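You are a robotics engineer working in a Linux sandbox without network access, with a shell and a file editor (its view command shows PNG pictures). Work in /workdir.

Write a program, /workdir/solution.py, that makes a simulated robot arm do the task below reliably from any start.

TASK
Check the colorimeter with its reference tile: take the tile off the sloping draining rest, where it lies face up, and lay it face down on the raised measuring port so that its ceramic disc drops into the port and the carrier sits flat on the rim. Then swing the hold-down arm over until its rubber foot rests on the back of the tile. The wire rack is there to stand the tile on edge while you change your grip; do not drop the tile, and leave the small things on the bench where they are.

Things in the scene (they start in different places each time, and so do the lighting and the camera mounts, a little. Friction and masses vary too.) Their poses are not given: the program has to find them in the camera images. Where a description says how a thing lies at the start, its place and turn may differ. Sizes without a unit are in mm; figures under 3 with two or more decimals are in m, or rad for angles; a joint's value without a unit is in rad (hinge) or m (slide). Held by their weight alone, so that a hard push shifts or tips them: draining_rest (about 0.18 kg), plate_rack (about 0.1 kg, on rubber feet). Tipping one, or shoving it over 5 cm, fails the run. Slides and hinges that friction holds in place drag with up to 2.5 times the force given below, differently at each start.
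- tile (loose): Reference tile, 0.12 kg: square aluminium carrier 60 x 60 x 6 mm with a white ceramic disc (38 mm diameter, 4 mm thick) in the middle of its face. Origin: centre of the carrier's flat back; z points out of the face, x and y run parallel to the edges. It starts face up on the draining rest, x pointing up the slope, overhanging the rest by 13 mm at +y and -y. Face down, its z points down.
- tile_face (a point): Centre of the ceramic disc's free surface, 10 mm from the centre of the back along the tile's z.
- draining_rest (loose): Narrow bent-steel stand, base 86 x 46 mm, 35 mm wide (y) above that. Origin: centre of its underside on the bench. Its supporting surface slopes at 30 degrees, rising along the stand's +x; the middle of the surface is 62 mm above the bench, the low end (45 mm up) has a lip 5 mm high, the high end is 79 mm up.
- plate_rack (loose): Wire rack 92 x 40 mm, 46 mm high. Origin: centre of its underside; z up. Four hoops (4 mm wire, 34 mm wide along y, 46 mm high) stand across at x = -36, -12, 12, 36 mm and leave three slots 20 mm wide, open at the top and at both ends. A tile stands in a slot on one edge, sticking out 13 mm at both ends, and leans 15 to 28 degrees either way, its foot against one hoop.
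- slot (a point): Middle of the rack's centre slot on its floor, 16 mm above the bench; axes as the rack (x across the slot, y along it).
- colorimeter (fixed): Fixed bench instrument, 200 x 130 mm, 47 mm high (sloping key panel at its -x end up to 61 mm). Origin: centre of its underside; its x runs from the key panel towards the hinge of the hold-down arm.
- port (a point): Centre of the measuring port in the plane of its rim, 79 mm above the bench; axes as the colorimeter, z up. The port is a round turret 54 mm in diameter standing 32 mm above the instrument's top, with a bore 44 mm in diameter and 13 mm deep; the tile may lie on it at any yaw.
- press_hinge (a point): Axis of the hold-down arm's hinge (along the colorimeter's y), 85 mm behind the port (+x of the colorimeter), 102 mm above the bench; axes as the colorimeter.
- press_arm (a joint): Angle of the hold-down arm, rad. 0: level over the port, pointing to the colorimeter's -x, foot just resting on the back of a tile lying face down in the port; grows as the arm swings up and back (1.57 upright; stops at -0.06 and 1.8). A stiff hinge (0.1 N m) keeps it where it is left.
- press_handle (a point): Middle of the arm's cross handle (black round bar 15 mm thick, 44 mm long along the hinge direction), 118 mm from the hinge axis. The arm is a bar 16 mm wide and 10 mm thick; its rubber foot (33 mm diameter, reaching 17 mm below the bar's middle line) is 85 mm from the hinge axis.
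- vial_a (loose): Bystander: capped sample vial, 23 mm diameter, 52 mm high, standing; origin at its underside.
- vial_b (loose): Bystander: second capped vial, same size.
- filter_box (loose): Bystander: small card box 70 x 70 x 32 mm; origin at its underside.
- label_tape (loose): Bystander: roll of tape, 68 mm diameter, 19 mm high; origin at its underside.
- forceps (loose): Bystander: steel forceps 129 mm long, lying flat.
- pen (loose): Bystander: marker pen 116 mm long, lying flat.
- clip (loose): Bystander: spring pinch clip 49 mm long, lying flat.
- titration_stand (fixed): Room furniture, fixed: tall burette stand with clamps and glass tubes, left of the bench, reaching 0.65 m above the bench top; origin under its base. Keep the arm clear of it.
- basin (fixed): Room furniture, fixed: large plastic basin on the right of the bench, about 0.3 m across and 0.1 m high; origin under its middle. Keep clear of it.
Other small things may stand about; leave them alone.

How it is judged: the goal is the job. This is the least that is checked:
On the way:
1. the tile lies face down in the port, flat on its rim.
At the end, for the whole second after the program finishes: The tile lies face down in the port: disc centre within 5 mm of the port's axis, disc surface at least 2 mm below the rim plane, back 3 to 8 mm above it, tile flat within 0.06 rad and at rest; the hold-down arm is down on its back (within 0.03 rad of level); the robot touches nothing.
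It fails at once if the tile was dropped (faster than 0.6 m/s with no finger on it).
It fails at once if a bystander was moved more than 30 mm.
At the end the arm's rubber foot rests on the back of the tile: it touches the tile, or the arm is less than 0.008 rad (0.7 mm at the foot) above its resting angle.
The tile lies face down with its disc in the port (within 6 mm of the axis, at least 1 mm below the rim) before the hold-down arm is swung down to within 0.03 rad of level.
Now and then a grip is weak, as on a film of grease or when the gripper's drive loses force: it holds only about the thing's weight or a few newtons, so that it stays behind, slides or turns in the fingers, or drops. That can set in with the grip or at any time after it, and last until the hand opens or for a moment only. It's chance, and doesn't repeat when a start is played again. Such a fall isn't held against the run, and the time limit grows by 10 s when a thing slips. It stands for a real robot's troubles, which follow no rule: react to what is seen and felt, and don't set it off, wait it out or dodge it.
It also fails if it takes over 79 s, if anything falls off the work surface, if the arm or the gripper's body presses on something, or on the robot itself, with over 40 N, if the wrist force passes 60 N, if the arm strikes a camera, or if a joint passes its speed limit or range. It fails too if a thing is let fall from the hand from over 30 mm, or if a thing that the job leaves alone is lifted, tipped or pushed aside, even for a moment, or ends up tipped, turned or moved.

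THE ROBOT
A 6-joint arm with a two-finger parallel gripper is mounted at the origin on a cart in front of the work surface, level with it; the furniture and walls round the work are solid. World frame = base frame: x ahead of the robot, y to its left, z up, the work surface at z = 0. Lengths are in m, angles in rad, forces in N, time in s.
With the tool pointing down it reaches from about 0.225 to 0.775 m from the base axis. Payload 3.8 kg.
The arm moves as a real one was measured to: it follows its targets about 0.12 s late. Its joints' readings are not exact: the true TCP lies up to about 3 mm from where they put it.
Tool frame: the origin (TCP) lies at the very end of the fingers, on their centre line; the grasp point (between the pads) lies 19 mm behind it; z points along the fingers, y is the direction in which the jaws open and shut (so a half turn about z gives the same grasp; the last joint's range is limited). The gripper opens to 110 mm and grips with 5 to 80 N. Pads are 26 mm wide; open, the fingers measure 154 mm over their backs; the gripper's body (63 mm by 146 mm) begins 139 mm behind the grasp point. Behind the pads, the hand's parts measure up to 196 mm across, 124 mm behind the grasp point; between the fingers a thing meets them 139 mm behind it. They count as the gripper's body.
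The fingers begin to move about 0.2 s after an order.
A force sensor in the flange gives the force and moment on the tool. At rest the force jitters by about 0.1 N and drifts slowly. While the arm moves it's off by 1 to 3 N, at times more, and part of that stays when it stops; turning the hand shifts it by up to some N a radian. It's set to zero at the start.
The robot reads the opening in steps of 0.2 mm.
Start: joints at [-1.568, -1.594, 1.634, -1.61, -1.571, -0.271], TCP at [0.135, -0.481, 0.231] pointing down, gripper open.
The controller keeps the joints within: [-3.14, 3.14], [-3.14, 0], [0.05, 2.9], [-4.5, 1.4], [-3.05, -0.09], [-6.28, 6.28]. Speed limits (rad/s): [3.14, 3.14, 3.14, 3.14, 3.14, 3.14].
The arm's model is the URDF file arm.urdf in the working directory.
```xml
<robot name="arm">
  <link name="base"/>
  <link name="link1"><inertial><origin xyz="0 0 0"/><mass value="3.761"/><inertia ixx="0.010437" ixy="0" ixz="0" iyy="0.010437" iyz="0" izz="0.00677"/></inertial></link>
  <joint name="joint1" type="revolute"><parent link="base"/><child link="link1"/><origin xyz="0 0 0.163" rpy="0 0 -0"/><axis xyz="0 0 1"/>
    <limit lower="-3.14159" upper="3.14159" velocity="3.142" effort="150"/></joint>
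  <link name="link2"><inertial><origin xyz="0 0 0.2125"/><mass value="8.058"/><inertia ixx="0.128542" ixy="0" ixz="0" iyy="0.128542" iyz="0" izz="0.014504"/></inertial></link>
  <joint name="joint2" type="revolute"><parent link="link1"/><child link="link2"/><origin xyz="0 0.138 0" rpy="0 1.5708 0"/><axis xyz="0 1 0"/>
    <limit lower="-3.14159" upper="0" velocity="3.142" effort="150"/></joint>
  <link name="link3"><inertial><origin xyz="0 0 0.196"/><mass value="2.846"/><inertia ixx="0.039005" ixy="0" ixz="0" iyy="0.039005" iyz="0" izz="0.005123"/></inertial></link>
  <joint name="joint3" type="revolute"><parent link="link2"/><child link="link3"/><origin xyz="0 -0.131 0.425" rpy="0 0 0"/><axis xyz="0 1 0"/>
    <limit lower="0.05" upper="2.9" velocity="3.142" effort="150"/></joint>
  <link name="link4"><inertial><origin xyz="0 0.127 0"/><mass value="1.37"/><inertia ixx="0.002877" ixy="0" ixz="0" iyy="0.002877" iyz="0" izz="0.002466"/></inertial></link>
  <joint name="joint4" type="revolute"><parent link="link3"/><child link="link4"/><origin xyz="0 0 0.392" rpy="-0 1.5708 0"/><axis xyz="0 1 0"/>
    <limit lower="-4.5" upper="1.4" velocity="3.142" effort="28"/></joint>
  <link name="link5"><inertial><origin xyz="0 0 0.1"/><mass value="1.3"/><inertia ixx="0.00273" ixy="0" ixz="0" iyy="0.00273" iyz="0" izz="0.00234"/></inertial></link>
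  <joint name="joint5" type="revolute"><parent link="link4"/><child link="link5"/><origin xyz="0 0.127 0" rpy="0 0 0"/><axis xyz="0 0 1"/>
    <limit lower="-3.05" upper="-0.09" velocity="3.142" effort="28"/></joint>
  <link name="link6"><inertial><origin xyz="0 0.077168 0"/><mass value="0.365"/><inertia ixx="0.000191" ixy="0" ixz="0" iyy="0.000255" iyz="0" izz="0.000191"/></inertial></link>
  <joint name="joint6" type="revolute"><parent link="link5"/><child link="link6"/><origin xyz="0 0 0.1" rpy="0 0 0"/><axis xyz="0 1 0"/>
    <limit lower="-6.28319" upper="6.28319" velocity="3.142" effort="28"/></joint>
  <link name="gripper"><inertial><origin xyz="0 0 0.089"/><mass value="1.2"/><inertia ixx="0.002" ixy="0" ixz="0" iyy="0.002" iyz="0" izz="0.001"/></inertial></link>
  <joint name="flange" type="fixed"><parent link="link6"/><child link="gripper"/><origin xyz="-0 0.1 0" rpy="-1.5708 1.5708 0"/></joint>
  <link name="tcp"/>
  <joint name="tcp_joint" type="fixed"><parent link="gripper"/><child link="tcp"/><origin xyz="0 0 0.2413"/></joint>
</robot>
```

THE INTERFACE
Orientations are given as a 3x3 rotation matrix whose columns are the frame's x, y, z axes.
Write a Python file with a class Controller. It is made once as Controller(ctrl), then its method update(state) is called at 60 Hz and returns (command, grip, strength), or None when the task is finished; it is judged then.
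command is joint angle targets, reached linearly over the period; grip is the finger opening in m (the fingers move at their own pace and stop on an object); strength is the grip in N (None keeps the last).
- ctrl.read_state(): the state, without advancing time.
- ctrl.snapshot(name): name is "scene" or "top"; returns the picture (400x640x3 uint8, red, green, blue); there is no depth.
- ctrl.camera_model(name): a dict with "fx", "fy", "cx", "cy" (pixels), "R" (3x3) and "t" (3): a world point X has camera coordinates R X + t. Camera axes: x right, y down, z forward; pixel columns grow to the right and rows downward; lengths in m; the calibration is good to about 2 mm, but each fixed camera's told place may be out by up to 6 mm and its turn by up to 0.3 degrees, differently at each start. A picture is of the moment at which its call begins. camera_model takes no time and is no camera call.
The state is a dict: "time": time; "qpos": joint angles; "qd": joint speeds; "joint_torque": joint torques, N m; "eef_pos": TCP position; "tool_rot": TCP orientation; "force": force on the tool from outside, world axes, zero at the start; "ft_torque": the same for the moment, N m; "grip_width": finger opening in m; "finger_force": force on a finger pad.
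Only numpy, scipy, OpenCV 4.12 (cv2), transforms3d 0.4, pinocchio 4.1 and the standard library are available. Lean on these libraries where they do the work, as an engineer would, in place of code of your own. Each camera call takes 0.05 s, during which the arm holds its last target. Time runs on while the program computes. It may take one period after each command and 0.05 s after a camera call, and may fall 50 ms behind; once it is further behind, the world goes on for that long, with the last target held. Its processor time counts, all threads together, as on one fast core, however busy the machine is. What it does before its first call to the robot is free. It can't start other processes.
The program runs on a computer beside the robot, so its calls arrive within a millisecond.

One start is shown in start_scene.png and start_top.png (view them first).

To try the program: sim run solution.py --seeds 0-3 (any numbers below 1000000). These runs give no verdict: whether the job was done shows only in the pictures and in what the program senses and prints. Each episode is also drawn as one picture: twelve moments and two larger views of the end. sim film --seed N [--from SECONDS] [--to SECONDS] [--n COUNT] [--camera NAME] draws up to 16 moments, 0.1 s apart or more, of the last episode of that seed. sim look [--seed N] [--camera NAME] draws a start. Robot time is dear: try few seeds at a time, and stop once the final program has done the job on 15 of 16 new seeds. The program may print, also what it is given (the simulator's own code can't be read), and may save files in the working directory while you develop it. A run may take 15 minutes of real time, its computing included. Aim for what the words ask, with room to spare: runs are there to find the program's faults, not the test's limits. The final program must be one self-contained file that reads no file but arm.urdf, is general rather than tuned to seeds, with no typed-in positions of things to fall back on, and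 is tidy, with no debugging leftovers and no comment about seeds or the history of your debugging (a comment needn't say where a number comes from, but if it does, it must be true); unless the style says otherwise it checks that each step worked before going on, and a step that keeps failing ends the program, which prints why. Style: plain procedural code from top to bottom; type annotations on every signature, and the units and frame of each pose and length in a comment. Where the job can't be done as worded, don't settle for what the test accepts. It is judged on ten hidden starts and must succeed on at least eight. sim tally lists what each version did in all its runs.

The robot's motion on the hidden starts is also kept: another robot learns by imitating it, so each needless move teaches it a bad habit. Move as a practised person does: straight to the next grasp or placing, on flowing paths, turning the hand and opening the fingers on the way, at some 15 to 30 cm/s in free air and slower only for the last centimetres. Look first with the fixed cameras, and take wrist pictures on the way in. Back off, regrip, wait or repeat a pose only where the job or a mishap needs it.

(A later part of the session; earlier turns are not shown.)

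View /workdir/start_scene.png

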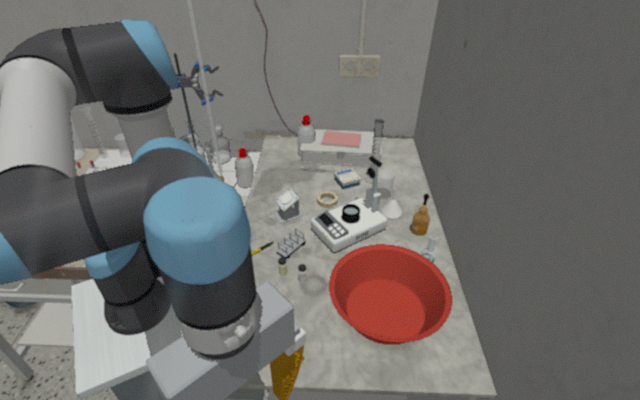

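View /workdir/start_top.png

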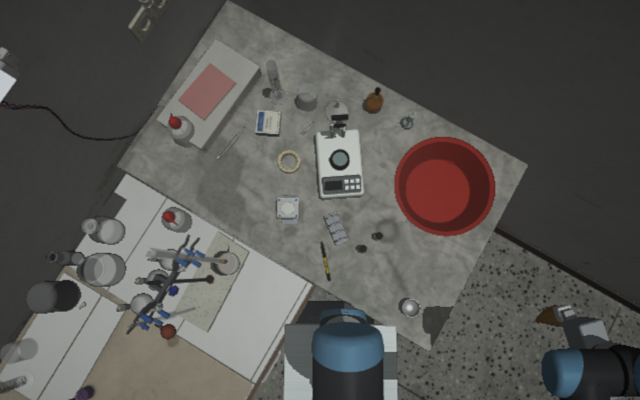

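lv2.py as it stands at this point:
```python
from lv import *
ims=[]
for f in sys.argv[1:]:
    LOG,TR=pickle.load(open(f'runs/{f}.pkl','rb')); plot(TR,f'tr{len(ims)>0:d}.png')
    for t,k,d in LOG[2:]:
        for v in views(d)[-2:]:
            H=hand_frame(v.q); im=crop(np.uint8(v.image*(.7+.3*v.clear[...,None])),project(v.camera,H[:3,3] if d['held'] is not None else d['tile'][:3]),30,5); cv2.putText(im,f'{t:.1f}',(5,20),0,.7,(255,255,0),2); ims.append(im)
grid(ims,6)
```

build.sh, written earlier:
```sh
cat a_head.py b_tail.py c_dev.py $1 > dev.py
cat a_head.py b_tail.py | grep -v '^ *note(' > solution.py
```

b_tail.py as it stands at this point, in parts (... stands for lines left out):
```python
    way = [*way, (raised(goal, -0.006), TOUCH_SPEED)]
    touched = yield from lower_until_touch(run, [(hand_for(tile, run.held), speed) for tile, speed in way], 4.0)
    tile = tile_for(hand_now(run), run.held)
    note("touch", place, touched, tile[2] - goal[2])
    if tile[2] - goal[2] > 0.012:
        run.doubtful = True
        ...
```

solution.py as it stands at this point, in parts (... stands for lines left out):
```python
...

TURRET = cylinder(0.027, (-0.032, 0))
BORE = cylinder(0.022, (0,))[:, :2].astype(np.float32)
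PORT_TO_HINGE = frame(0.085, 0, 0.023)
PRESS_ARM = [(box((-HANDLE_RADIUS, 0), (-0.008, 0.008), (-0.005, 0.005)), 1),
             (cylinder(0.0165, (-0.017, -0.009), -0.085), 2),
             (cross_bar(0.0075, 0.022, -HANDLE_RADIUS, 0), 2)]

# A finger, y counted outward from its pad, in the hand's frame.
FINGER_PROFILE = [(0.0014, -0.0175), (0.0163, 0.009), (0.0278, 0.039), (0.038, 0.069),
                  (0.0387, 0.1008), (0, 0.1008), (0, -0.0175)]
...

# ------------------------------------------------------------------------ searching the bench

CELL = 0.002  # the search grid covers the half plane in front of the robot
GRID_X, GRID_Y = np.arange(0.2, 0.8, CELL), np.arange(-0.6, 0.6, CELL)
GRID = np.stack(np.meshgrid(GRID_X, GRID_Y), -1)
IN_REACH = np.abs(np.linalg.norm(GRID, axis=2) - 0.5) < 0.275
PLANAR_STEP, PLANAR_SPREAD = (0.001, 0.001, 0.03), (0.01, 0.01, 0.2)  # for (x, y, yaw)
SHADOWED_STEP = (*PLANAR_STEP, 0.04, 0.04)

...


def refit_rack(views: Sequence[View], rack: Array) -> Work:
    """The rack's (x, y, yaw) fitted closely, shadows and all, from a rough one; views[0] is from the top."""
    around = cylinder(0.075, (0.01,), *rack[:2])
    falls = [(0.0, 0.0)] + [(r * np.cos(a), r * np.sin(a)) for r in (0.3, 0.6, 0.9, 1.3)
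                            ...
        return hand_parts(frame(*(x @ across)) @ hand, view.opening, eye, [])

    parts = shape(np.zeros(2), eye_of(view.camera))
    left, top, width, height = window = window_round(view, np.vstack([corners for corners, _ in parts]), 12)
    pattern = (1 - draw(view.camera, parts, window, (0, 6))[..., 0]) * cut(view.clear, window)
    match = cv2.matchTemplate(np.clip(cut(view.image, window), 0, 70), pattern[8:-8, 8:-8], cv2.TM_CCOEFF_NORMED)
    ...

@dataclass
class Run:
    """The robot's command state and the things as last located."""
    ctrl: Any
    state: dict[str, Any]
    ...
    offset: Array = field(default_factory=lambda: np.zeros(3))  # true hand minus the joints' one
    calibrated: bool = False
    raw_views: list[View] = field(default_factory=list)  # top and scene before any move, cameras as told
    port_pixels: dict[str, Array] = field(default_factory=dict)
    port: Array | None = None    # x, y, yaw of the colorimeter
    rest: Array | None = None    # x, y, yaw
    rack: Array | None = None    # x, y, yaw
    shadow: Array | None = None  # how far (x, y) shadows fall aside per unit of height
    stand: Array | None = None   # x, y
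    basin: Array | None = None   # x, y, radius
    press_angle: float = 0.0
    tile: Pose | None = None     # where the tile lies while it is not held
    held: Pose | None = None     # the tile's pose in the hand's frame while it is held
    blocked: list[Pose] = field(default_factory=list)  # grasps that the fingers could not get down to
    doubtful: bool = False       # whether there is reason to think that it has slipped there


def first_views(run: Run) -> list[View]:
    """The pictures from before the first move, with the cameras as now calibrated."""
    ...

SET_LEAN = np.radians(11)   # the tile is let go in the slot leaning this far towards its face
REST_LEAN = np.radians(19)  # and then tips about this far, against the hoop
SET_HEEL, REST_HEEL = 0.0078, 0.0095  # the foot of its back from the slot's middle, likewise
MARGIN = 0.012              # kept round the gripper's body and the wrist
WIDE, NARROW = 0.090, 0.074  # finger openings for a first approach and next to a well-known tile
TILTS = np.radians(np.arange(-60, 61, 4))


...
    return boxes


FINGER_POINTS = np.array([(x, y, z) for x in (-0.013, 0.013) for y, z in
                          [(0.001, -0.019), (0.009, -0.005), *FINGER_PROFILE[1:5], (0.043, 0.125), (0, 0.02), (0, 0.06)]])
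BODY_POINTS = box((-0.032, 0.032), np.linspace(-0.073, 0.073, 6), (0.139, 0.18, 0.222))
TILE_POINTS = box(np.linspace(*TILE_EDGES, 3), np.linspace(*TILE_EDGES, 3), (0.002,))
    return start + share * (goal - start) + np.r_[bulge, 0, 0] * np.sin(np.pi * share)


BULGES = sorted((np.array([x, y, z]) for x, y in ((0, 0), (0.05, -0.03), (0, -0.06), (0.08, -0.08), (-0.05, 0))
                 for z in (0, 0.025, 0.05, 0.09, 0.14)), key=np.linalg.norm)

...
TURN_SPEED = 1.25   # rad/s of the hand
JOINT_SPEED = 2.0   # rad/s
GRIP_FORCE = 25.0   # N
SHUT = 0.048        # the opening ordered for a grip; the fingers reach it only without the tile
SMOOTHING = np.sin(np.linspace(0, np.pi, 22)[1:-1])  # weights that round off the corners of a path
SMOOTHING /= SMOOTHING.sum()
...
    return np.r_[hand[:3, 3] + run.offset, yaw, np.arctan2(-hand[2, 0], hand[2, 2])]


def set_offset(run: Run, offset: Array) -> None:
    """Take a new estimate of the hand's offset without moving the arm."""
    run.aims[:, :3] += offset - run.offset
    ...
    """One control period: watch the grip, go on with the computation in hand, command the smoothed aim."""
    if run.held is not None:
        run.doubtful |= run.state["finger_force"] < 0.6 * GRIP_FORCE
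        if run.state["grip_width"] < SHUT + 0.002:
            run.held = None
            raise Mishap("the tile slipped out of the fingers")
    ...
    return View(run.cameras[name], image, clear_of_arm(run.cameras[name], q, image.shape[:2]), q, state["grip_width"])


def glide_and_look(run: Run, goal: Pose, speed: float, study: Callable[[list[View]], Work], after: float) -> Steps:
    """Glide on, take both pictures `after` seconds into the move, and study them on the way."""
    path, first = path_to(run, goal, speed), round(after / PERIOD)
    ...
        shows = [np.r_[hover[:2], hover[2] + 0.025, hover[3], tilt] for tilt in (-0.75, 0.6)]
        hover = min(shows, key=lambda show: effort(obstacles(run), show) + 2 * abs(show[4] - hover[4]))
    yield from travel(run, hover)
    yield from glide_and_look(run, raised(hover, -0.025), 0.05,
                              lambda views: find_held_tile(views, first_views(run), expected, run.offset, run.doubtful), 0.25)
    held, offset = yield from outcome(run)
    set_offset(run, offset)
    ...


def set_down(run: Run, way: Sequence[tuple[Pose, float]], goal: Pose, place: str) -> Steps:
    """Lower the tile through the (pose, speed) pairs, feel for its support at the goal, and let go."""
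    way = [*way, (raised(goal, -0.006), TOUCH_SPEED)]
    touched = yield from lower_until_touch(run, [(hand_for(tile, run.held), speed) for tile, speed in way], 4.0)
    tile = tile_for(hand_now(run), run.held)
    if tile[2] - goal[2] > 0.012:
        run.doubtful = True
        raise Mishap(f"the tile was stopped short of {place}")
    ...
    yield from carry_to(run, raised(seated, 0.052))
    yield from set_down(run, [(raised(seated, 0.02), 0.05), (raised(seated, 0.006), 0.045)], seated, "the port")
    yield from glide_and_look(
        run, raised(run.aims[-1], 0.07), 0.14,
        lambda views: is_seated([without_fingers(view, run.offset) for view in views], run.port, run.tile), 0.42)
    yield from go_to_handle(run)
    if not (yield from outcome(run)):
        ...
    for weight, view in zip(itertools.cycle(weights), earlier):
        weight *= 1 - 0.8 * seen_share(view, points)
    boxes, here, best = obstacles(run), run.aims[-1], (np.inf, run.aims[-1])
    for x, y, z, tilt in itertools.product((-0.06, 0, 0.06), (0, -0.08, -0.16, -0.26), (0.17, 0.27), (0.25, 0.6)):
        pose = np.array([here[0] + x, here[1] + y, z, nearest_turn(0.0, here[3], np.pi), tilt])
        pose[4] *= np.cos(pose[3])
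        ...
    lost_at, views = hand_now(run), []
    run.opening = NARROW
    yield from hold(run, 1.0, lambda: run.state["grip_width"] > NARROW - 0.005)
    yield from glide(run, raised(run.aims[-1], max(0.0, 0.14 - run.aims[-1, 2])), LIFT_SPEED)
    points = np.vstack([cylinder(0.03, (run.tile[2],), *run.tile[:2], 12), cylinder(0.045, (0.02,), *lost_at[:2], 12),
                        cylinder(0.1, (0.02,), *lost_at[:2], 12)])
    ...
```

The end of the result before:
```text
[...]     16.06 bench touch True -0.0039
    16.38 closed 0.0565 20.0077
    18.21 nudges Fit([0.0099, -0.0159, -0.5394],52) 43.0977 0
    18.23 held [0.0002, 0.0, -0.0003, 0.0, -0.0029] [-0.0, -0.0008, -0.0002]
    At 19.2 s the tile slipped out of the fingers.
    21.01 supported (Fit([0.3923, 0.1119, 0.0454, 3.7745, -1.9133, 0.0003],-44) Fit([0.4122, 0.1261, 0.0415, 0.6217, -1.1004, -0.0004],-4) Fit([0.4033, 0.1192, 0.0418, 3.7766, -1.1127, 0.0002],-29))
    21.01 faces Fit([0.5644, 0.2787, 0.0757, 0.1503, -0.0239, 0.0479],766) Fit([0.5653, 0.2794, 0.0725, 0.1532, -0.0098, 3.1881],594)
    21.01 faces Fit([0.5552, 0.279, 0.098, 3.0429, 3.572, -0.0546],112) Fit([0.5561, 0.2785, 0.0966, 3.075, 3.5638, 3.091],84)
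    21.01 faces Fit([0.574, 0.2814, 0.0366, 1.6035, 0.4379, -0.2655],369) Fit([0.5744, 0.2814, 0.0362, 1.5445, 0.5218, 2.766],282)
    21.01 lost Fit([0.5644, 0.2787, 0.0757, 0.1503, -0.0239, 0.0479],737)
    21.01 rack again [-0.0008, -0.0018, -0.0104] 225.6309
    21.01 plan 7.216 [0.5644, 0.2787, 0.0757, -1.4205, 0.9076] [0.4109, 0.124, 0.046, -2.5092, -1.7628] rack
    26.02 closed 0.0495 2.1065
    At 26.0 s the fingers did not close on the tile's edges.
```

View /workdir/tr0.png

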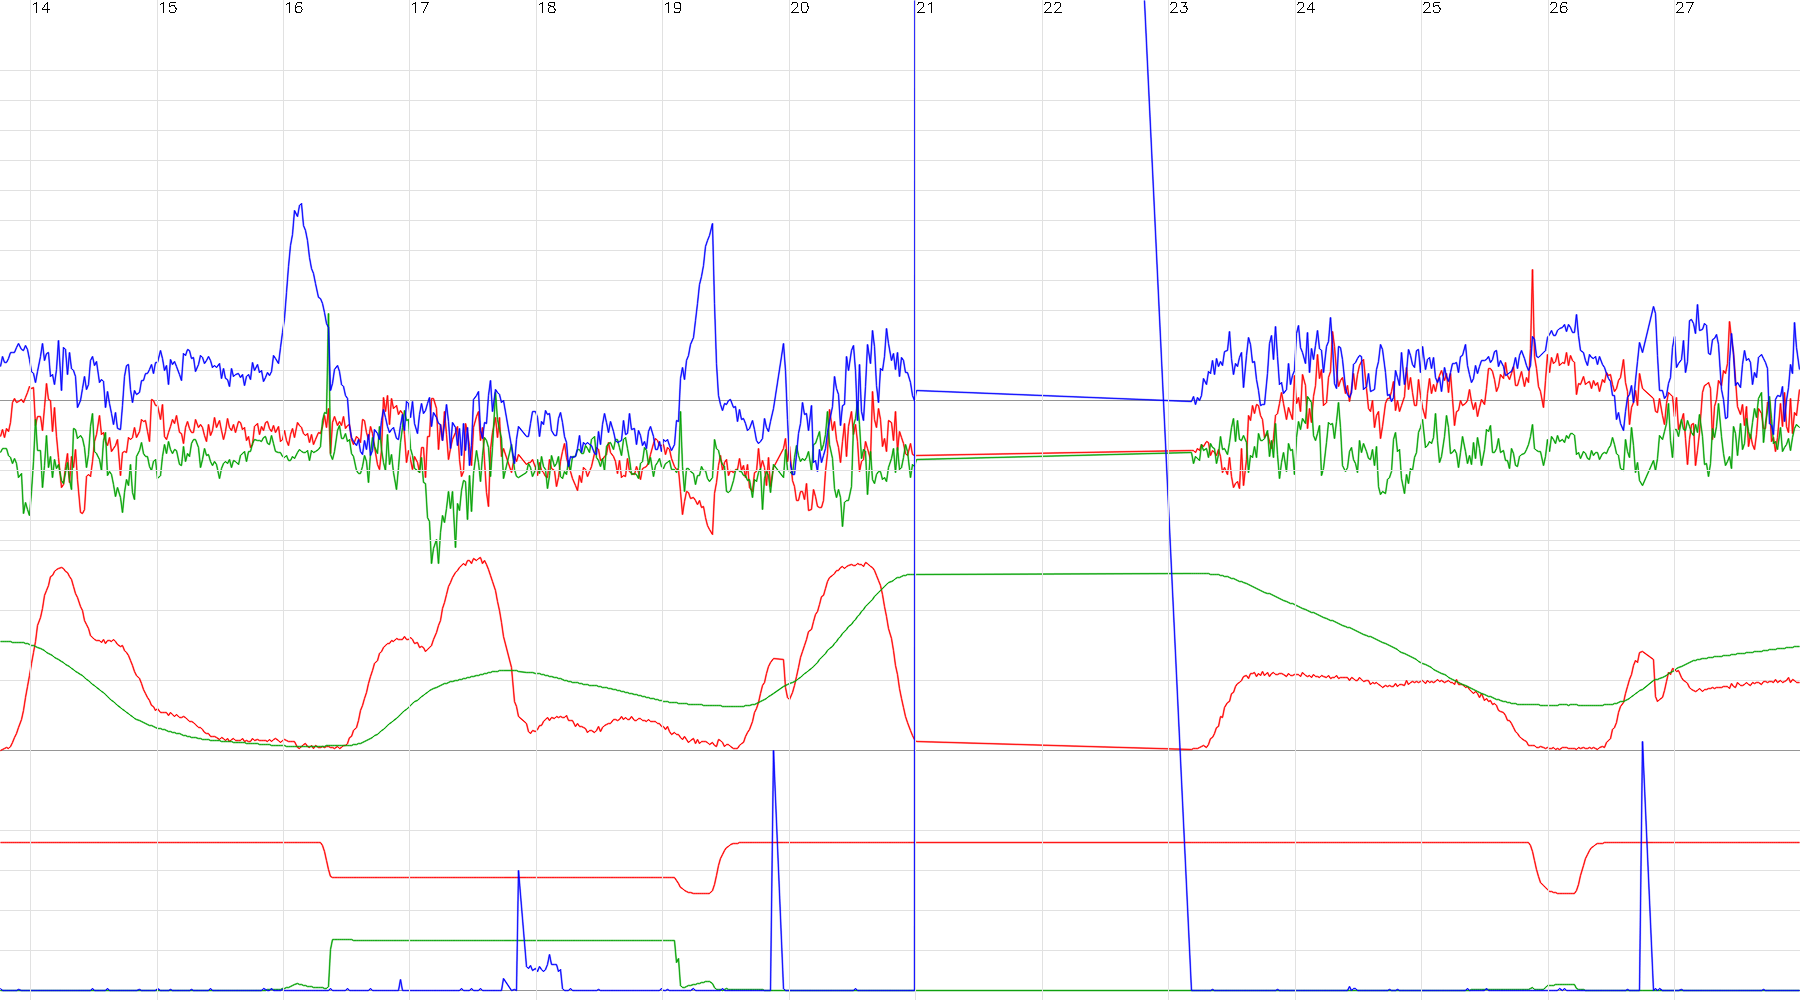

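```bash
cd /workdir && OMP_NUM_THREADS=1 python lv2.py 20845415
```

View /workdir/v.png

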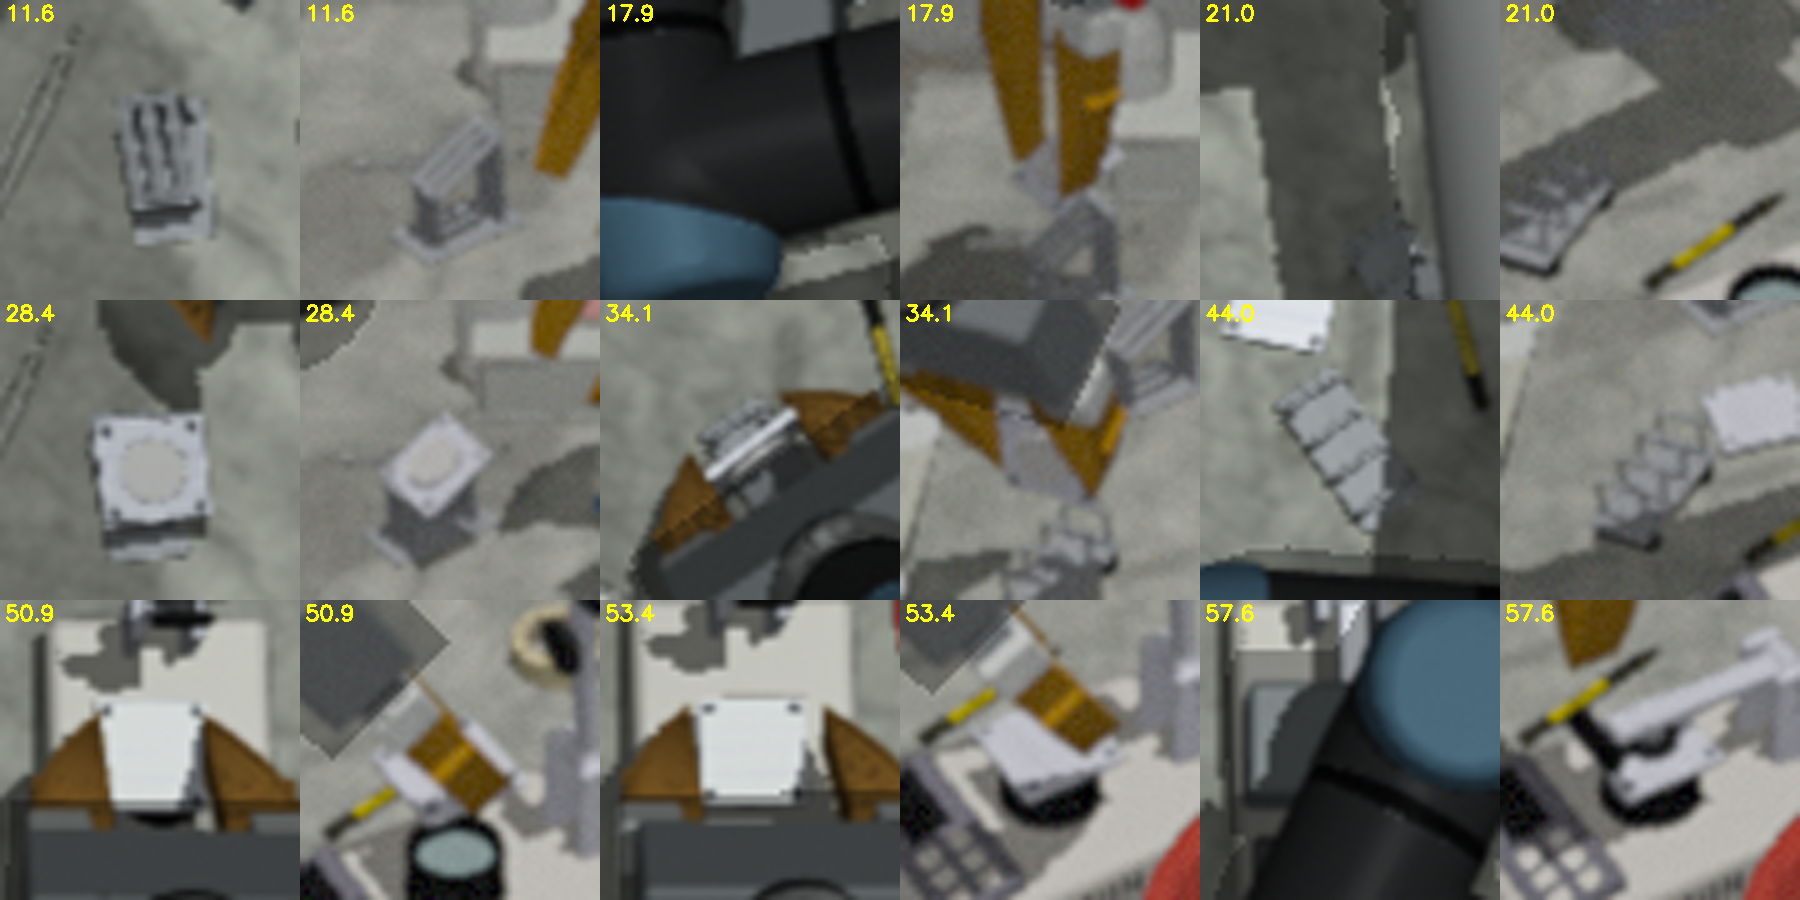

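```bash
cd /workdir && sed -i 's/max(0.0, 0.14 - run.aims\[-1, 2\])), LIFT_SPEED)/max(0.0, 0.175 - run.aims[-1, 2])), LIFT_SPEED)/; s/(0, -0.08, -0.16, -0.26), (0.17, 0.27)/(0, -0.08, -0.16, -0.26), (0.18, 0.27)/' b_tail.py && sh build.sh && awk 'length>120{print FILENAME": "FNR": "length": "$0}' solution.py; cat > lint.py <<'E'
import ast,collections
src=open('solution.py').read(); T=ast.parse(src)
loads=collections.Counter(n.id for n in ast.walk(T) if isinstance(n,ast.Name) and isinstance(n.ctx,ast.Load))
for n in T.body:
    names=[n.name] if isinstance(n,(ast.FunctionDef,ast.ClassDef)) else [x.id for x in ast.walk(n) if isinstance(x,ast.Name) and isinstance(x.ctx,ast.Store)] if isinstance(n,ast.Assign) else [a.asname or a.name for a in n.names] if isinstance(n,(ast.Import,ast.ImportFrom)) else []
    for x in names:
        if not loads[x]: print('unused',x)
for f in ast.walk(T):
    if isinstance(f,ast.FunctionDef):
        if f.returns is None or any(a.annotation is None and a.arg!='self' for a in f.args.args): print('annot',f.name)
        L={n.id for n in ast.walk(f) if isinstance(n,ast.Name) and isinstance(n.ctx,ast.Load)}
        for x in {n.id for n in ast.walk(f) if isinstance(n,ast.Name) and isinstance(n.ctx,ast.Store)}|{a.arg for a in f.args.args}:
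            if x not in L and x!='_': print('local',f.name,x)
        if not ast.get_docstring(f) and f.col_offset==0: print('nodoc',f.name,end='; ')
E
python lint.py; wc solution.py; grep -n -i -e note -e seed -e debug solution.py
```

```text
solution.py: 589: 132:     starts = [np.r_[rack + shift * along, falls[i]] for i in np.argsort(misfits)[:2] for shift in (-0.006, -0.003, 0, 0.003, 0.006)]
solution.py: 782: 125:             if any(np.linalg.norm(found.x[:3] - best.x[:3]) < 0.02 and found.evidence > 2 * best.evidence for found in fits):
solution.py: 927: 122:                           [(0.001, -0.019), (0.009, -0.005), *FINGER_PROFILE[1:5], (0.043, 0.125), (0, 0.02), (0, 0.06)]])
solution.py: 1023: 122:         goal, leaning = tile_in_slot(run.rack, yaw, SET_LEAN, SET_HEEL), tile_in_slot(run.rack, yaw, REST_LEAN, REST_HEEL)
solution.py: 1040: 121:     return cheapest(Plan(7 + picking_effort(run, boxes, grasp) + effort(boxes, release) + 0.5 * (goal[3] - tile[3]) ** 2,
solution.py: 1072: 124:     spots = apply(frame(*tile[:4]), box(np.linspace(-0.016, 0.016, 7), (-0.052, -0.044, -0.036, 0.036, 0.044, 0.052), (0,)))
solution.py: 1299: 122:             yield from glide_and_look(run, raised(grasp, 0.04), 0.09, lambda views: calibrate_on_fingers(run, views), 0.3)
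solution.py: 1307: 125:     yield from hold(run, 1.0, lambda: run.state["finger_force"] > 0.8 * GRIP_FORCE or run.state["grip_width"] < SHUT + 0.002)
solution.py: 1335: 126:                               lambda views: find_held_tile(views, first_views(run), expected, run.offset, run.doubtful), 0.25)
solution.py: 1423: 132:     allowed = IN_REACH & (np.minimum(np.linalg.norm(GRID - lost_at[:2], axis=2), np.linalg.norm(GRID - run.tile[:2], axis=2)) < 0.2)
unused annotations
unused _
unused _
unused _
unused Controller
nodoc apply; nodoc raised; nodoc nearest_turn; nodoc box; nodoc cylinder; nodoc project; nodoc eye_of; nodoc camera_matrix; nodoc hand_frame; nodoc placed; nodoc tile_parts; nodoc rest_shape; local rack_shape eye
nodoc rack_shape; local shadowed_rack_shape eye
nodoc evidence_of; nodoc clear_of_arm; nodoc window_round; nodoc cut; nodoc pixels_of; nodoc labels_of; nodoc smooth; nodoc paint; nodoc correlate; nodoc log_grey; local find_fingers left
local find_fingers width
local find_fingers height
local find_fingers top
nodoc tile_for; nodoc tile_on_port; nodoc cheapest; nodoc plan_pick; nodoc point_on; nodoc travel; nodoc hold; nodoc take_view; local set_down touched
nodoc lay_on_rest; nodoc seen_share; nodoc job; local shape eye
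 1548 10105 79618 solution.py
```

```bash
cd /workdir && cat > ed7.py <<'E'
import re
a=open('a_head.py').read(); b=open('b_tail.py').read()
def rep(s,o,n):
    assert s.count(o)==1,(s.count(o),o); return s.replace(o,n)
a=rep(a,'''    starts = [np.r_[rack + shift * along, falls[i]] for i in np.argsort(misfits)[:2] for shift in (-0.006, -0.003, 0, 0.003, 0.006)]''','''    starts = [np.r_[rack + shift * along, falls[i]]
              for i in np.argsort(misfits)[:2] for shift in (-0.006, -0.003, 0, 0.003, 0.006)]''')
a=rep(a,'''            if any(np.linalg.norm(found.x[:3] - best.x[:3]) < 0.02 and found.evidence > 2 * best.evidence for found in fits):''','''            if any(np.linalg.norm(found.x[:3] - best.x[:3]) < 0.02 and found.evidence > 2 * best.evidence
                   for found in fits):''')
a=rep(a,"    left, top, width, height = window = window_round(view, np.vstack([corners for corners, _ in parts]), 12)","    window = window_round(view, np.vstack([corners for corners, _ in parts]), 12)")
a=rep(a,'''"""The rack's (x, y, yaw) fitted closely, shadows and all, from a rough one; views[0] is from the top."""''','''"""A close Fit of shadowed_rack_shape, from the rack's rough (x, y, yaw); views[0] is from the top."""''')
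b=rep(b,'''FINGER_POINTS = np.array([(x, y, z) for x in (-0.013, 0.013) for y, z in
                          [(0.001, -0.019), (0.009, -0.005), *FINGER_PROFILE[1:5], (0.043, 0.125), (0, 0.02), (0, 0.06)]])''','''# Points (m) tested for collisions: of a finger and the gripper's body in the hand's frame, of the tile in its own.
FINGER_OUTLINE = [(0.001, -0.019), (0.009, -0.005), *FINGER_PROFILE[1:5], (0.043, 0.125), (0, 0.02), (0, 0.06)]
FINGER_POINTS = np.array([(x, y, z) for x in (-0.013, 0.013) for y, z in FINGER_OUTLINE])''')
b=rep(b,'''        goal, leaning = tile_in_slot(run.rack, yaw, SET_LEAN, SET_HEEL), tile_in_slot(run.rack, yaw, REST_LEAN, REST_HEEL)''','''        goal = tile_in_slot(run.rack, yaw, SET_LEAN, SET_HEEL)
        leaning = tile_in_slot(run.rack, yaw, REST_LEAN, REST_HEEL)''')
b=rep(b,'''    return cheapest(Plan(7 + picking_effort(run, boxes, grasp) + effort(boxes, release) + 0.5 * (goal[3] - tile[3]) ** 2,
                         grasp, goal, "rest") for grasp, release in releases if abs(release[4]) <= TILTS[-1])''','''    detour = 7 + 0.5 * (goal[3] - tile[3]) ** 2
    return cheapest(Plan(detour + picking_effort(run, boxes, grasp) + effort(boxes, release), grasp, goal, "rest")
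                    for grasp, release in releases if abs(release[4]) <= TILTS[-1])''')
b=rep(b,'''    spots = apply(frame(*tile[:4]), box(np.linspace(-0.016, 0.016, 7), (-0.052, -0.044, -0.036, 0.036, 0.044, 0.052), (0,)))''','''    beside = box(np.linspace(-0.016, 0.016, 7), (-0.052, -0.044, -0.036, 0.036, 0.044, 0.052), (0,))
    spots = apply(frame(*tile[:4]), beside)''')
b=rep(b,'''raised(grasp, 0.04), 0.09, lambda views: calibrate_on_fingers(run, views), 0.3)''','''raised(grasp, 0.04), 0.09, 0.3,
                                      lambda views: calibrate_on_fingers(run, views))''')
b=rep(b,"speed: float, study: Callable[[list[View]], Work], after: float)","speed: float, after: float, study: Callable[[list[View]], Work])")
b=rep(b,'''raised(hover, -0.025), 0.05,
                              lambda views: find_held_tile(views, first_views(run), expected, run.offset, run.doubtful), 0.25)''','''raised(hover, -0.025), 0.05, 0.25,
                              lambda views: find_held_tile(views, first_views(run), expected, run.offset, run.doubtful))''')
b=rep(b,'''        run, raised(run.aims[-1], 0.07), 0.14,
''','''        run, raised(run.aims[-1], 0.07), 0.14, 0.42,
''')
b=rep(b,"run.port, run.tile), 0.42)","run.port, run.tile))")
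b=rep(b,'''    yield from hold(run, 1.0, lambda: run.state["finger_force"] > 0.8 * GRIP_FORCE or run.state["grip_width"] < SHUT + 0.002)''','''    yield from hold(run, 1.0, lambda: run.state["finger_force"] > 0.8 * GRIP_FORCE or is_empty(run))''')
b=rep(b,'''        if run.state["grip_width"] < SHUT + 0.002:''','''        if is_empty(run):''')
b=rep(b,'''def set_offset(''','''def is_empty(run: Run) -> bool:
    """Whether the fingers have shut further than the tile would let them."""
    return run.state["grip_width"] < SHUT + 0.002


def set_offset(''')
b=rep(b,'''    allowed = IN_REACH & (np.minimum(np.linalg.norm(GRID - lost_at[:2], axis=2), np.linalg.norm(GRID - run.tile[:2], axis=2)) < 0.2)''','''    distance = np.min([np.linalg.norm(GRID - place[:2], axis=2) for place in (lost_at, run.tile)], axis=0)
    allowed = IN_REACH & (distance < 0.2)''')
b=rep(b,'''    """Lower the tile through the (pose, speed) pairs, feel for its support at the goal, and let go."""
''','''    """Lower the tile through the (pose, speed) pairs, feel for its support at the goal, and let go.

    In a weak grip the tile slides before the touch is felt, so only stopping short is an error here.
    """
''')
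b=rep(b,"    touched = yield from lower_until_touch(run, [(hand_for(tile, run.held), speed) for tile, speed in way], 4.0)","    yield from lower_until_touch(run, [(hand_for(tile, run.held), speed) for tile, speed in way], 4.0)")
b=rep(b,'note("touch", place, touched, tile','note("touch", place, run.state["finger_force"] > 21, tile')
b=rep(b,'''    blocked: list[Pose] = field(default_factory=list)  # grasps that the fingers could not get down to
    doubtful: bool = False       # whether there is reason to think that it has slipped there
''','''    doubtful: bool = False       # whether there is reason to think that it has slipped there
    blocked: list[Pose] = field(default_factory=list)  # grasps that the fingers could not get down to
''')
b=rep(b,'''"""The robot's command state and the things as last located."""''','''"""The robot's command state and the things as last located (world frame, m and rad)."""''')
b=rep(b,"    press_angle: float = 0.0\n","    press_angle: float = 0.0     # of the hold-down arm at the start\n")
b=rep(b,"    port_pixels: dict[str, Array] = field(default_factory=dict)\n","    port_pixels: dict[str, Array] = field(default_factory=dict)  # where each camera sees the port\n")
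b=rep(b,"REST_HEEL = 0.0078, 0.0095  # the foot","REST_HEEL = 0.0078, 0.0095  # m: the foot")
b=rep(b,"# kept round the gripper's","# m kept free round the gripper's")
b=rep(b,"# finger openings for a first","# m: finger openings for a first")
b=rep(b,"TILTS = np.radians(np.arange(-60, 61, 4))","TILTS = np.radians(np.arange(-60, 61, 4))  # the hand's pitches to choose from")
b=rep(b,"# the opening ordered for a grip;","# m: the opening ordered for a grip;")
b=rep(b,'''BULGES = sorted(''','''# Sideways and upward swings (m, world) of the middle of a path, smallest first.
BULGES = sorted(''')
a=rep(a,"CELL = 0.002  # the search grid covers the half plane in front of the robot","CELL = 0.002  # m; the search grid (world x, y) covers the bench in front of the robot")
a=rep(a,"PLANAR_STEP, PLANAR_SPREAD = (0.001, 0.001, 0.03), (0.01, 0.01, 0.2)  # for (x, y, yaw)","PLANAR_STEP, PLANAR_SPREAD = (0.001, 0.001, 0.03), (0.01, 0.01, 0.2)  # for fitting (x, y, yaw): m, m, rad")
a=rep(a,"PORT_TO_HINGE = frame(0.085, 0, 0.023)","PORT_TO_HINGE = frame(0.085, 0, 0.023)  # the turret is given about the port, the arm about its hinge")
a=rep(a,"# A finger, y counted outward from its pad, in the hand's frame.","# The gripper in the hand's frame (m); a finger's y is counted outward from its pad.")
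docs=dict(apply="Points given in the transform's frame, in the frame that it is given in.",raised="The pose moved up the world's z by the height (m).",nearest_turn="The angle (rad) plus the whole number of periods that brings it nearest to `to`.",box="All combinations of the coordinates (m).",cylinder="Rings of corners (m) at the heights zs round an upright axis at (x, y).",project="The pixels (column, row) at which the points (m) appear.",eye_of="The camera's place (m).",camera_matrix="The 3x4 projection matrix.",hand_frame="The hand's 4x4 transform in the world for joint angles q.",tile_parts="A tile with this 4x4 transform, as seen from the eye.",rest_shape="The draining rest at (x, y, yaw), with the tile on it.",rack_shape="The rack at (x, y, yaw).",clear_of_arm="A mask of the pixels that the arm and the gripper's body do not hide.",window_round="The part of the picture that shows the points (m), with a margin in pixels.",pixels_of="The window's pixels, colour ones in the OPPONENT channels.",paint="The picture that the labels' shares and colours make.",correlate="How well the pattern matches round each grid point.",tile_for="The pose of the held tile for this pose of the hand.",tile_on_port="The pose of the tile when seated in the port at (x, y).",plan_pick="The plan for a tile that lies at this pose.",point_on="The pose at a share (0 to 1) of the way from start to goal, with a bulge (m, world).",travel="Go to the hand pose through free air, round what is in the way.",hold="Keep the aim for so many seconds, or until the condition is met.",lay_on_rest="Lay the held tile back on the draining rest, at this pose.",seen_share="For each point (m), 1 if the robot does not hide it in the view, else 0.",job="Move the tile on, grip by grip, until it lies in the port; then swing the arm down.",take_view="Take a picture, and note where the robot is in it.")
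for k,d in docs.items():
    pat=re.compile(r'(^def %s\(.*?\) -> [^\n]*:\n)'%k,re.S|re.M); n=0
    a,n1=pat.subn(lambda m:m[1]+f'    """{d}"""\n',a,1); b,n2=pat.subn(lambda m:m[1]+f'    """{d}"""\n',b,1); assert n1+n2==1,k
open('a_head.py','w').write(a); open('b_tail.py','w').write(b)
E
python ed7.py && sh build.sh && awk 'length>120{print FILENAME": "FNR": "length": "$0}' solution.py; python lint.py; sed -n '/^def survey/,$p' solution.py
```

```text
unused annotations
unused _
unused _
unused _
unused Controller
nodoc placed; local rack_shape eye
local shadowed_rack_shape eye
nodoc evidence_of; nodoc cut; nodoc labels_of; nodoc smooth; nodoc log_grey; nodoc cheapest; local shape eye
def survey(run: Run) -> None:
    """Find the colorimeter, the tile on its rest, the rack and the stand."""
    run.cameras = {name: run.ctrl.camera_model(name) | optics for name, optics in OPTICS.items()}
    run.raw_views = [take_view(run, name) for name in OPTICS]
    run.port_pixels = {name: project(run.cameras[name], np.r_[place, PORT_HEIGHT])
                       for name, place in zip(OPTICS, find_port(*run.raw_views))}
    run.cameras, _ = calibrate(run.cameras, run.port_pixels, {}, np.zeros(3))
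    views = first_views(run)
    port = at_height(run.cameras["top"], run.port_pixels["top"], PORT_HEIGHT)[:2]
    yaw, run.press_angle = find_press_arm(views, port)
    run.port = np.r_[port, yaw]
    from_port = np.abs((GRID - port) @ frame(yaw=yaw)[:2, :2])
    allowed = IN_REACH & (from_port > (0.135, 0.08)).any(2)
    run.rest = find_rest(views, allowed)
    run.rack = find_rack(views, allowed & (np.linalg.norm(GRID - run.rest[:2], axis=2) > 0.05))
    run.stand, run.basin = find_stand(*views), find_basin(views[0])
    run.tile = tile_on_rest(run.rest)


def confirm_rack(run: Run) -> Work:
    """Fit the rack closely in the first pictures."""
    found = yield from refit_rack(first_views(run), run.rack)
    if found.evidence < 250:
        raise Failure("the wire rack is not to be seen")
    run.rack, run.shadow = found.x[:3], found.x[3:]


def calibrate_on_fingers(run: Run, views: list[View]) -> Work:
    """Correct the cameras by where they see the fingers, and with them the places of the things."""
    hand, pixels = hand_frame(views[0].q)[:3, 3], {}
    for name, view in zip(OPTICS, views):
        pixel = yield from find_fingers(view)
        if pixel is not None:
            pixels[name] = pixel + project(view.camera, hand) - project(view.camera, hand_frame(view.q)[:3, 3])
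    if "top" not in pixels:
        raise Failure("the fingers are not to be seen, so the cameras cannot be calibrated")
    told = {name: view.camera for name, view in zip(OPTICS, run.raw_views)}
    cameras, offset = calibrate(told, run.port_pixels, pixels, hand)
    for place, z in ((run.port, PORT_HEIGHT), (run.rest, 0.068), (run.rack, 0.025)):
        place[:2] = at_height(cameras["top"], project(run.cameras["top"], np.r_[place[:2], z]), z)[:2]
    run.cameras, run.tile, run.calibrated = cameras, tile_on_rest(run.rest), True
    return offset, views[1]._replace(camera=cameras["scene"])


def refine_rack(run: Run, views: list[View]) -> Work:
    """Fit the rack again, from where it was thought to be."""
    views = [without_fingers(view, run.offset) for view in views]
    found = yield from fit(views, shadowed_rack_shape, np.r_[run.rack, run.shadow], SHADOWED_STEP,
                           (*PLANAR_SPREAD, 0.02, 0.02), 4)
    if found.evidence > 250:
        run.rack = found.x[:3]


def pick_up(run: Run, grasp: Pose) -> Steps:
    """Take the tile at this hand pose."""
    apart = apply(np.linalg.inv(frame(*run.aims[-1])), grasp[:3])
    if np.linalg.norm(apart) < 0.035 and abs(apart[1]) < 0.004 and abs(grasp[3] - run.aims[-1, 3]) < 0.1:
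        yield from glide(run, grasp, NEAR_SPEED)  # the open fingers are still on both sides of the tile
        yield from hold(run, 0.2)
    else:
        if run.aims[-1, 2] < 0.1:
            yield from glide(run, raised(run.aims[-1], 0.07), LIFT_SPEED)
        run.opening = NARROW if run.calibrated else WIDE
        yield from travel(run, raised(grasp, max(0.09, 0.12 - grasp[2])))
        if not run.calibrated:
            yield from outcome(run)
            yield from glide_and_look(run, raised(grasp, 0.04), 0.09, 0.3,
                                      lambda views: calibrate_on_fingers(run, views))
            offset, scene = yield from outcome(run)
            set_offset(run, offset)
            run.work = refine_rack(run, [*first_views(run), scene])
            grasp = grasp_of(run.tile, grasp[4])
        yield from go_down_to(run, grasp)
    run.opening = SHUT
    yield from hold(run, 0.25)
    yield from hold(run, 1.0, lambda: run.state["finger_force"] > 0.8 * GRIP_FORCE or is_empty(run))
    if not -0.007 < run.state["grip_width"] - TILE_WIDTH < 0.003:
        raise Mishap("the fingers did not close on the tile's edges")
    run.held, run.doubtful = tile_in_hand(hand_now(run), run.tile), False


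def go_down_to(run: Run, grasp: Pose) -> Steps:
    """Lower the open fingers round the tile; for one that lies on the bench, until they touch that."""
    if grasp[2] > run.tile[2] + 0.004:
        way = [(raised(grasp, 0.03), LIFT_SPEED), (raised(grasp, 0.006), 0.05), (raised(grasp, -0.008), TOUCH_SPEED)]
        touched = yield from lower_until_touch(run, way, 4.0)
        yield from glide(run, raised(run.aims[-1], 0.001), 0.05)
    else:
        touched = yield from lower_until_touch(run, [(raised(grasp, 0.02), NEAR_SPEED), (grasp, 0.07)], 7.0, 0.2)
    if touched and hand_now(run)[2] > grasp[2] + 0.006:
        run.blocked.append(grasp)
        raise Mishap("the fingers met something on the way down to the tile")


def carry_to(run: Run, above: Pose) -> Steps:
    """Lift the tile and carry it to this pose, then see how it is held while starting down."""
    yield from glide(run, raised(run.aims[-1], float(np.clip(0.11 - run.aims[-1, 2], 0.04, 0.1))), LIFT_SPEED)
    hover, expected, tilted = hand_for(above, run.held), run.held, run.doubtful
    if tilted:  # a steeper tilt takes the wrist out of the top camera's way
        shows = [np.r_[hover[:2], hover[2] + 0.025, hover[3], tilt] for tilt in (-0.75, 0.6)]
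        hover = min(shows, key=lambda show: effort(obstacles(run), show) + 2 * abs(show[4] - hover[4]))
    yield from travel(run, hover)
    yield from glide_and_look(run, raised(hover, -0.025), 0.05, 0.25,
                              lambda views: find_held_tile(views, first_views(run), expected, run.offset, run.doubtful))
    held, offset = yield from outcome(run)
    set_offset(run, offset)
    run.held, run.doubtful = held, False
    if abs(held[4] - expected[4]) > 0.3 and effort(obstacles(run), hand_for(raised(above, -0.05), held)) > 4:
        raise Mishap("the tile has turned in the fingers")
    if tilted or np.linalg.norm((held - expected) * (1, 1, 1, 0, 0.04)) > 0.007:
        yield from glide(run, hand_for(raised(above, -0.02), held), NEAR_SPEED)


def set_down(run: Run, way: Sequence[tuple[Pose, float]], goal: Pose, place: str) -> Steps:
    """Lower the tile through the (pose, speed) pairs, feel for its support at the goal, and let go.

    In a weak grip the tile slides before the touch is felt, so only stopping short is an error here.
    """
    way = [*way, (raised(goal, -0.006), TOUCH_SPEED)]
    yield from lower_until_touch(run, [(hand_for(tile, run.held), speed) for tile, speed in way], 4.0)
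    tile = tile_for(hand_now(run), run.held)
    if tile[2] - goal[2] > 0.012:
        run.doubtful = True
        raise Mishap(f"the tile was stopped short of {place}")
    run.tile, run.held, run.opening = tile, None, NARROW
    yield from hold(run, 1.0, lambda: run.state["grip_width"] > TILE_WIDTH + 0.004)


def stand_in_rack(run: Run, yaw: float) -> Steps:
    """Stand the held tile in the middle slot: in upright, then tipped towards its face."""
    yield from outcome(run)
    yaw = nearest_turn(run.rack[2], yaw, np.pi)
    upright, leaning = tile_in_slot(run.rack, yaw, 0.04, 0.0055), tile_in_slot(run.rack, yaw, SET_LEAN, SET_HEEL)
    yield from carry_to(run, raised(upright, 0.068))
    way = [(raised(upright, 0.035), 0.05), (raised(upright, 0.018), 0.055), (raised(leaning, 0.005), 0.04)]
    yield from set_down(run, way, leaning, "the rack's floor")
    run.tile = tile_in_slot(run.rack, yaw, REST_LEAN, REST_HEEL)


def lay_on_rest(run: Run, goal: Pose) -> Steps:
    """Lay the held tile back on the draining rest, at this pose."""
    yield from carry_to(run, raised(goal, 0.055))
    yield from set_down(run, [(raised(goal, 0.02), 0.05), (raised(goal, 0.005), 0.045)], goal, "the rest")
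    run.tile = tile_on_rest(run.rest)


def lay_on_port(run: Run, yaw: float) -> Steps:
    """Lay the held tile on the port, and see from on the way to the handle that it is seated."""
    seated = tile_on_port(run.port, yaw)
    yield from carry_to(run, raised(seated, 0.052))
    yield from set_down(run, [(raised(seated, 0.02), 0.05), (raised(seated, 0.006), 0.045)], seated, "the port")
    yield from glide_and_look(
        run, raised(run.aims[-1], 0.07), 0.14, 0.42,
        lambda views: is_seated([without_fingers(view, run.offset) for view in views], run.port, run.tile))
    yield from go_to_handle(run)
    if not (yield from outcome(run)):
        raise Mishap("the tile is not centred on the port")


def seen_share(view: View, points: Array) -> Array:
    """For each point (m), 1 if the robot does not hide it in the view, else 0."""
    columns, rows = np.clip(project(view.camera, points).astype(int), 0, np.array(view.clear.shape[::-1]) - 1).T
    return view.clear[rows, columns]


def viewing_pose(run: Run, points: Array, earlier: list[View]) -> Pose:
    """A hand pose close by at which the robot hides few of the points, above all of those not seen yet."""
    weights = [2.0 * np.ones(len(points)), np.ones(len(points))]  # top, scene
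    for weight, view in zip(itertools.cycle(weights), earlier):
        weight *= 1 - 0.8 * seen_share(view, points)
    boxes, here, best = obstacles(run), run.aims[-1], (np.inf, run.aims[-1])
    for x, y, z, tilt in itertools.product((-0.06, 0, 0.06), (0, -0.08, -0.16, -0.26), (0.18, 0.27), (0.25, 0.6)):
        pose = np.array([here[0] + x, here[1] + y, z, nearest_turn(0.0, here[3], np.pi), tilt])
        pose[4] *= np.cos(pose[3])
        q = solve_joints(pose, run.q)
        if q is None or crowding(boxes, pose, NARROW) > 0:
            continue
        cost = 1.5 * np.linalg.norm(pose[:3] - here[:3]) + 0.2 * abs(pose[4] - here[4])
        for weight, view in zip(weights, first_views(run)):
            view = view._replace(clear=clear_of_arm(view.camera, q, view.clear.shape), q=q, opening=NARROW)
            cost += np.mean(weight * (1 - seen_share(without_fingers(view, run.offset), points)))
        best = min(best, (cost, pose), key=lambda option: option[0])
    return best[1]


def look_for_tile(run: Run) -> Steps:
    """Find the tile after a mishap, taking the hand out of the cameras' way.

    Returns the plan for it, or None if it turns out to be seated in the port.
    """
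    lost_at, views = hand_now(run), []
    run.opening = NARROW
    yield from hold(run, 1.0, lambda: run.state["grip_width"] > NARROW - 0.005)
    yield from glide(run, raised(run.aims[-1], max(0.0, 0.175 - run.aims[-1, 2])), LIFT_SPEED)
    points = np.vstack([cylinder(0.03, (run.tile[2],), *run.tile[:2], 12), cylinder(0.045, (0.02,), *lost_at[:2], 12),
                        cylinder(0.1, (0.02,), *lost_at[:2], 12)])
    distance = np.min([np.linalg.norm(GRID - place[:2], axis=2) for place in (lost_at, run.tile)], axis=0)
    allowed = IN_REACH & (distance < 0.2)
    for certain in (240, 150):
        yield from travel(run, viewing_pose(run, points, views))
        yield from hold(run, 0.45)
        views += [without_fingers(take_view(run, name), run.offset) for name in OPTICS]
        found = max(find_supported_tile(views, supported_poses(run), scenery(run))
                    + find_fallen_tile(views, first_views(run), allowed, scenery(run)), key=evidence_of, default=None)
        if found is not None and found.evidence > certain:
            break
    else:
        raise Failure("the tile is nowhere to be seen")
    poses = ways_to_hold(frame(*found.x))
    if not poses:
        raise Failure("the tile lies too askew to be gripped by its edges")
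    on_port = np.linalg.norm((poses[0] - tile_on_port(run.port, 0.0)) * (1, 1, 1, 0, 0.04)) < 0.007
    if on_port and finish(is_seated(views, run.port, poses[0])):
        return None
    finish(refine_rack(run, views))
    options = [(plan_pick(run, tile), tile) for tile in poses]
    plan, run.tile = min(options, key=lambda option: option[0].cost + litter_at_fingers(run, option[1]))
    return plan


def supported_poses(run: Run) -> list[Pose]:
    """The tile where it was last, on the rest, and leaning either way in each slot of the rack."""
    poses = [run.tile, tile_on_rest(run.rest)]
    for turn, slot in itertools.product((0, np.pi), (-0.024, 0, 0.024)):
        middle = apply(frame(*run.rack[:2], 0, run.rack[2]), (slot, 0, 0))
        poses += [tile_in_slot(middle, run.rack[2] + turn, lean, heel)
                  for lean, heel in ((REST_LEAN, REST_HEEL), (-0.45, -0.004))]
    return poses


def scenery(run: Run) -> Parts:
    """The port, the rack and the rest, with labels that differ from the tile's."""
    eye = eye_of(run.cameras["top"])
    return (relabelled(port_shape(run.port, eye)) + relabelled(rack_shape(run.rack, eye), 8)
            + relabelled(placed(frame(*run.rest[:2], 0, run.rest[2]), REST + REST_WALLS), 8))


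def pushing(run: Run, angle: float) -> Pose:
    """The shut hand with the hold-down arm at this angle.

    The tips start behind the handle and roll over onto its top. They climb early, since in the
    crook between handle and bar they would jam.
    """
    handle = apply(press_frame(run.port, angle), (-HANDLE_RADIUS, 0, 0))
    share, yaw = angle / run.press_angle, run.port[2]
    stages = (0.0, 0.28, 0.5, 0.8, 1.0)
    back = np.interp(share, stages, (0.0, 0.011, 0.016, 0.02, 0.0205))
    up = np.interp(share, stages, (0.0065, 0.0065, 0.006, 0.001, -0.007))
    tilt = -0.12 * share ** 2
    return np.r_[apply(frame(*handle, yaw) @ frame(back, 0, up, 0, tilt), (0, 0, TIP)), yaw, tilt]


def go_to_handle(run: Run) -> Steps:
    """Shut the fingers and bring them to just above and in front of the handle."""
    run.opening, behind = 0.0, pushing(run, run.press_angle)
    yield from travel(run, np.r_[apply(frame(*behind[:4]), (-0.045, 0, 0.045)), behind[3:]])


def swing_arm_down(run: Run) -> Steps:
    """From just in front of the handle, push the arm over until its foot is felt to rest on the tile."""
    behind = pushing(run, run.press_angle)
    behind[:3] = apply(frame(*behind[:4]), (0.012, 0, 0))
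    yield from glide(run, raised(behind, 0.034), 0.2)
    yield from glide(run, behind, 0.14)
    for angle in np.linspace(run.press_angle, 0.25, 12):
        yield from glide(run, pushing(run, angle), 0.16)
    level = pushing(run, 0.0)
    touched = yield from lower_until_touch(run, [(pushing(run, 0.04), 0.07), (raised(level, -0.009), TOUCH_SPEED)], 6.0)
    short = hand_now(run)[2] - level[2]
    yield from glide(run, raised(run.aims[-1], 0.05), LIFT_SPEED)
    yield from hold(run, 0.45)
    if not touched or short > 0.004:
        raise Failure("the hold-down arm was not felt to stop at the height of a seated tile")


def job(run: Run) -> Steps:
    """Move the tile on, grip by grip, until it lies in the port; then swing the arm down."""
    survey(run)
    run.work = confirm_rack(run)
    mishaps, lost = 0, False
    for _ in range(10):
        try:
            if run.held is not None:
                hand = run.aims[-1]
                plan = plan_for(run, tile_for(hand, run.held), [hand])
            else:
                plan = (yield from look_for_tile(run)) if lost else plan_pick(run, run.tile)
            if plan is None:
                yield from go_to_handle(run)
                break
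            if plan.cost > 40:
                raise Failure("there is no room for the hand to move the tile on")
            if run.held is None:
                yield from pick_up(run, plan.grasp)
            if plan.place == "port":
                yield from lay_on_port(run, plan.goal[3])
                break
            yield from stand_in_rack(run, plan.goal[3]) if plan.place == "rack" else lay_on_rest(run, plan.goal)
            lost = False
        except Mishap as mishap:
            mishaps, lost, run.work = mishaps + 1, True, None
            print(f"At {run.state['time']:.1f} s {mishap}.")
            if mishaps > 4:
                raise Failure(f"too many tries went wrong; in the last, {mishap}") from None
    else:
        raise Failure("the tile cannot be turned far enough to reach the port")
    yield from swing_arm_down(run)
    print("Done: the tile is on the port and the hold-down arm rests on it.")


class Controller:
    def __init__(self, ctrl: Any) -> None:
        state = ctrl.read_state()
        self.run = Run(ctrl, state, np.asarray(state["qpos"]), np.zeros((len(SMOOTHING), 5)))
        self.run.aims[:] = hand_now(self.run)
        self.steps = job(self.run)

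    def update(self, state: dict[str, Any]) -> Command | None:
        self.run.state = state
        try:
            return next(self.steps, None)
        except Failure as reason:
            print(f"Stopped: {reason}.")
            return None
```

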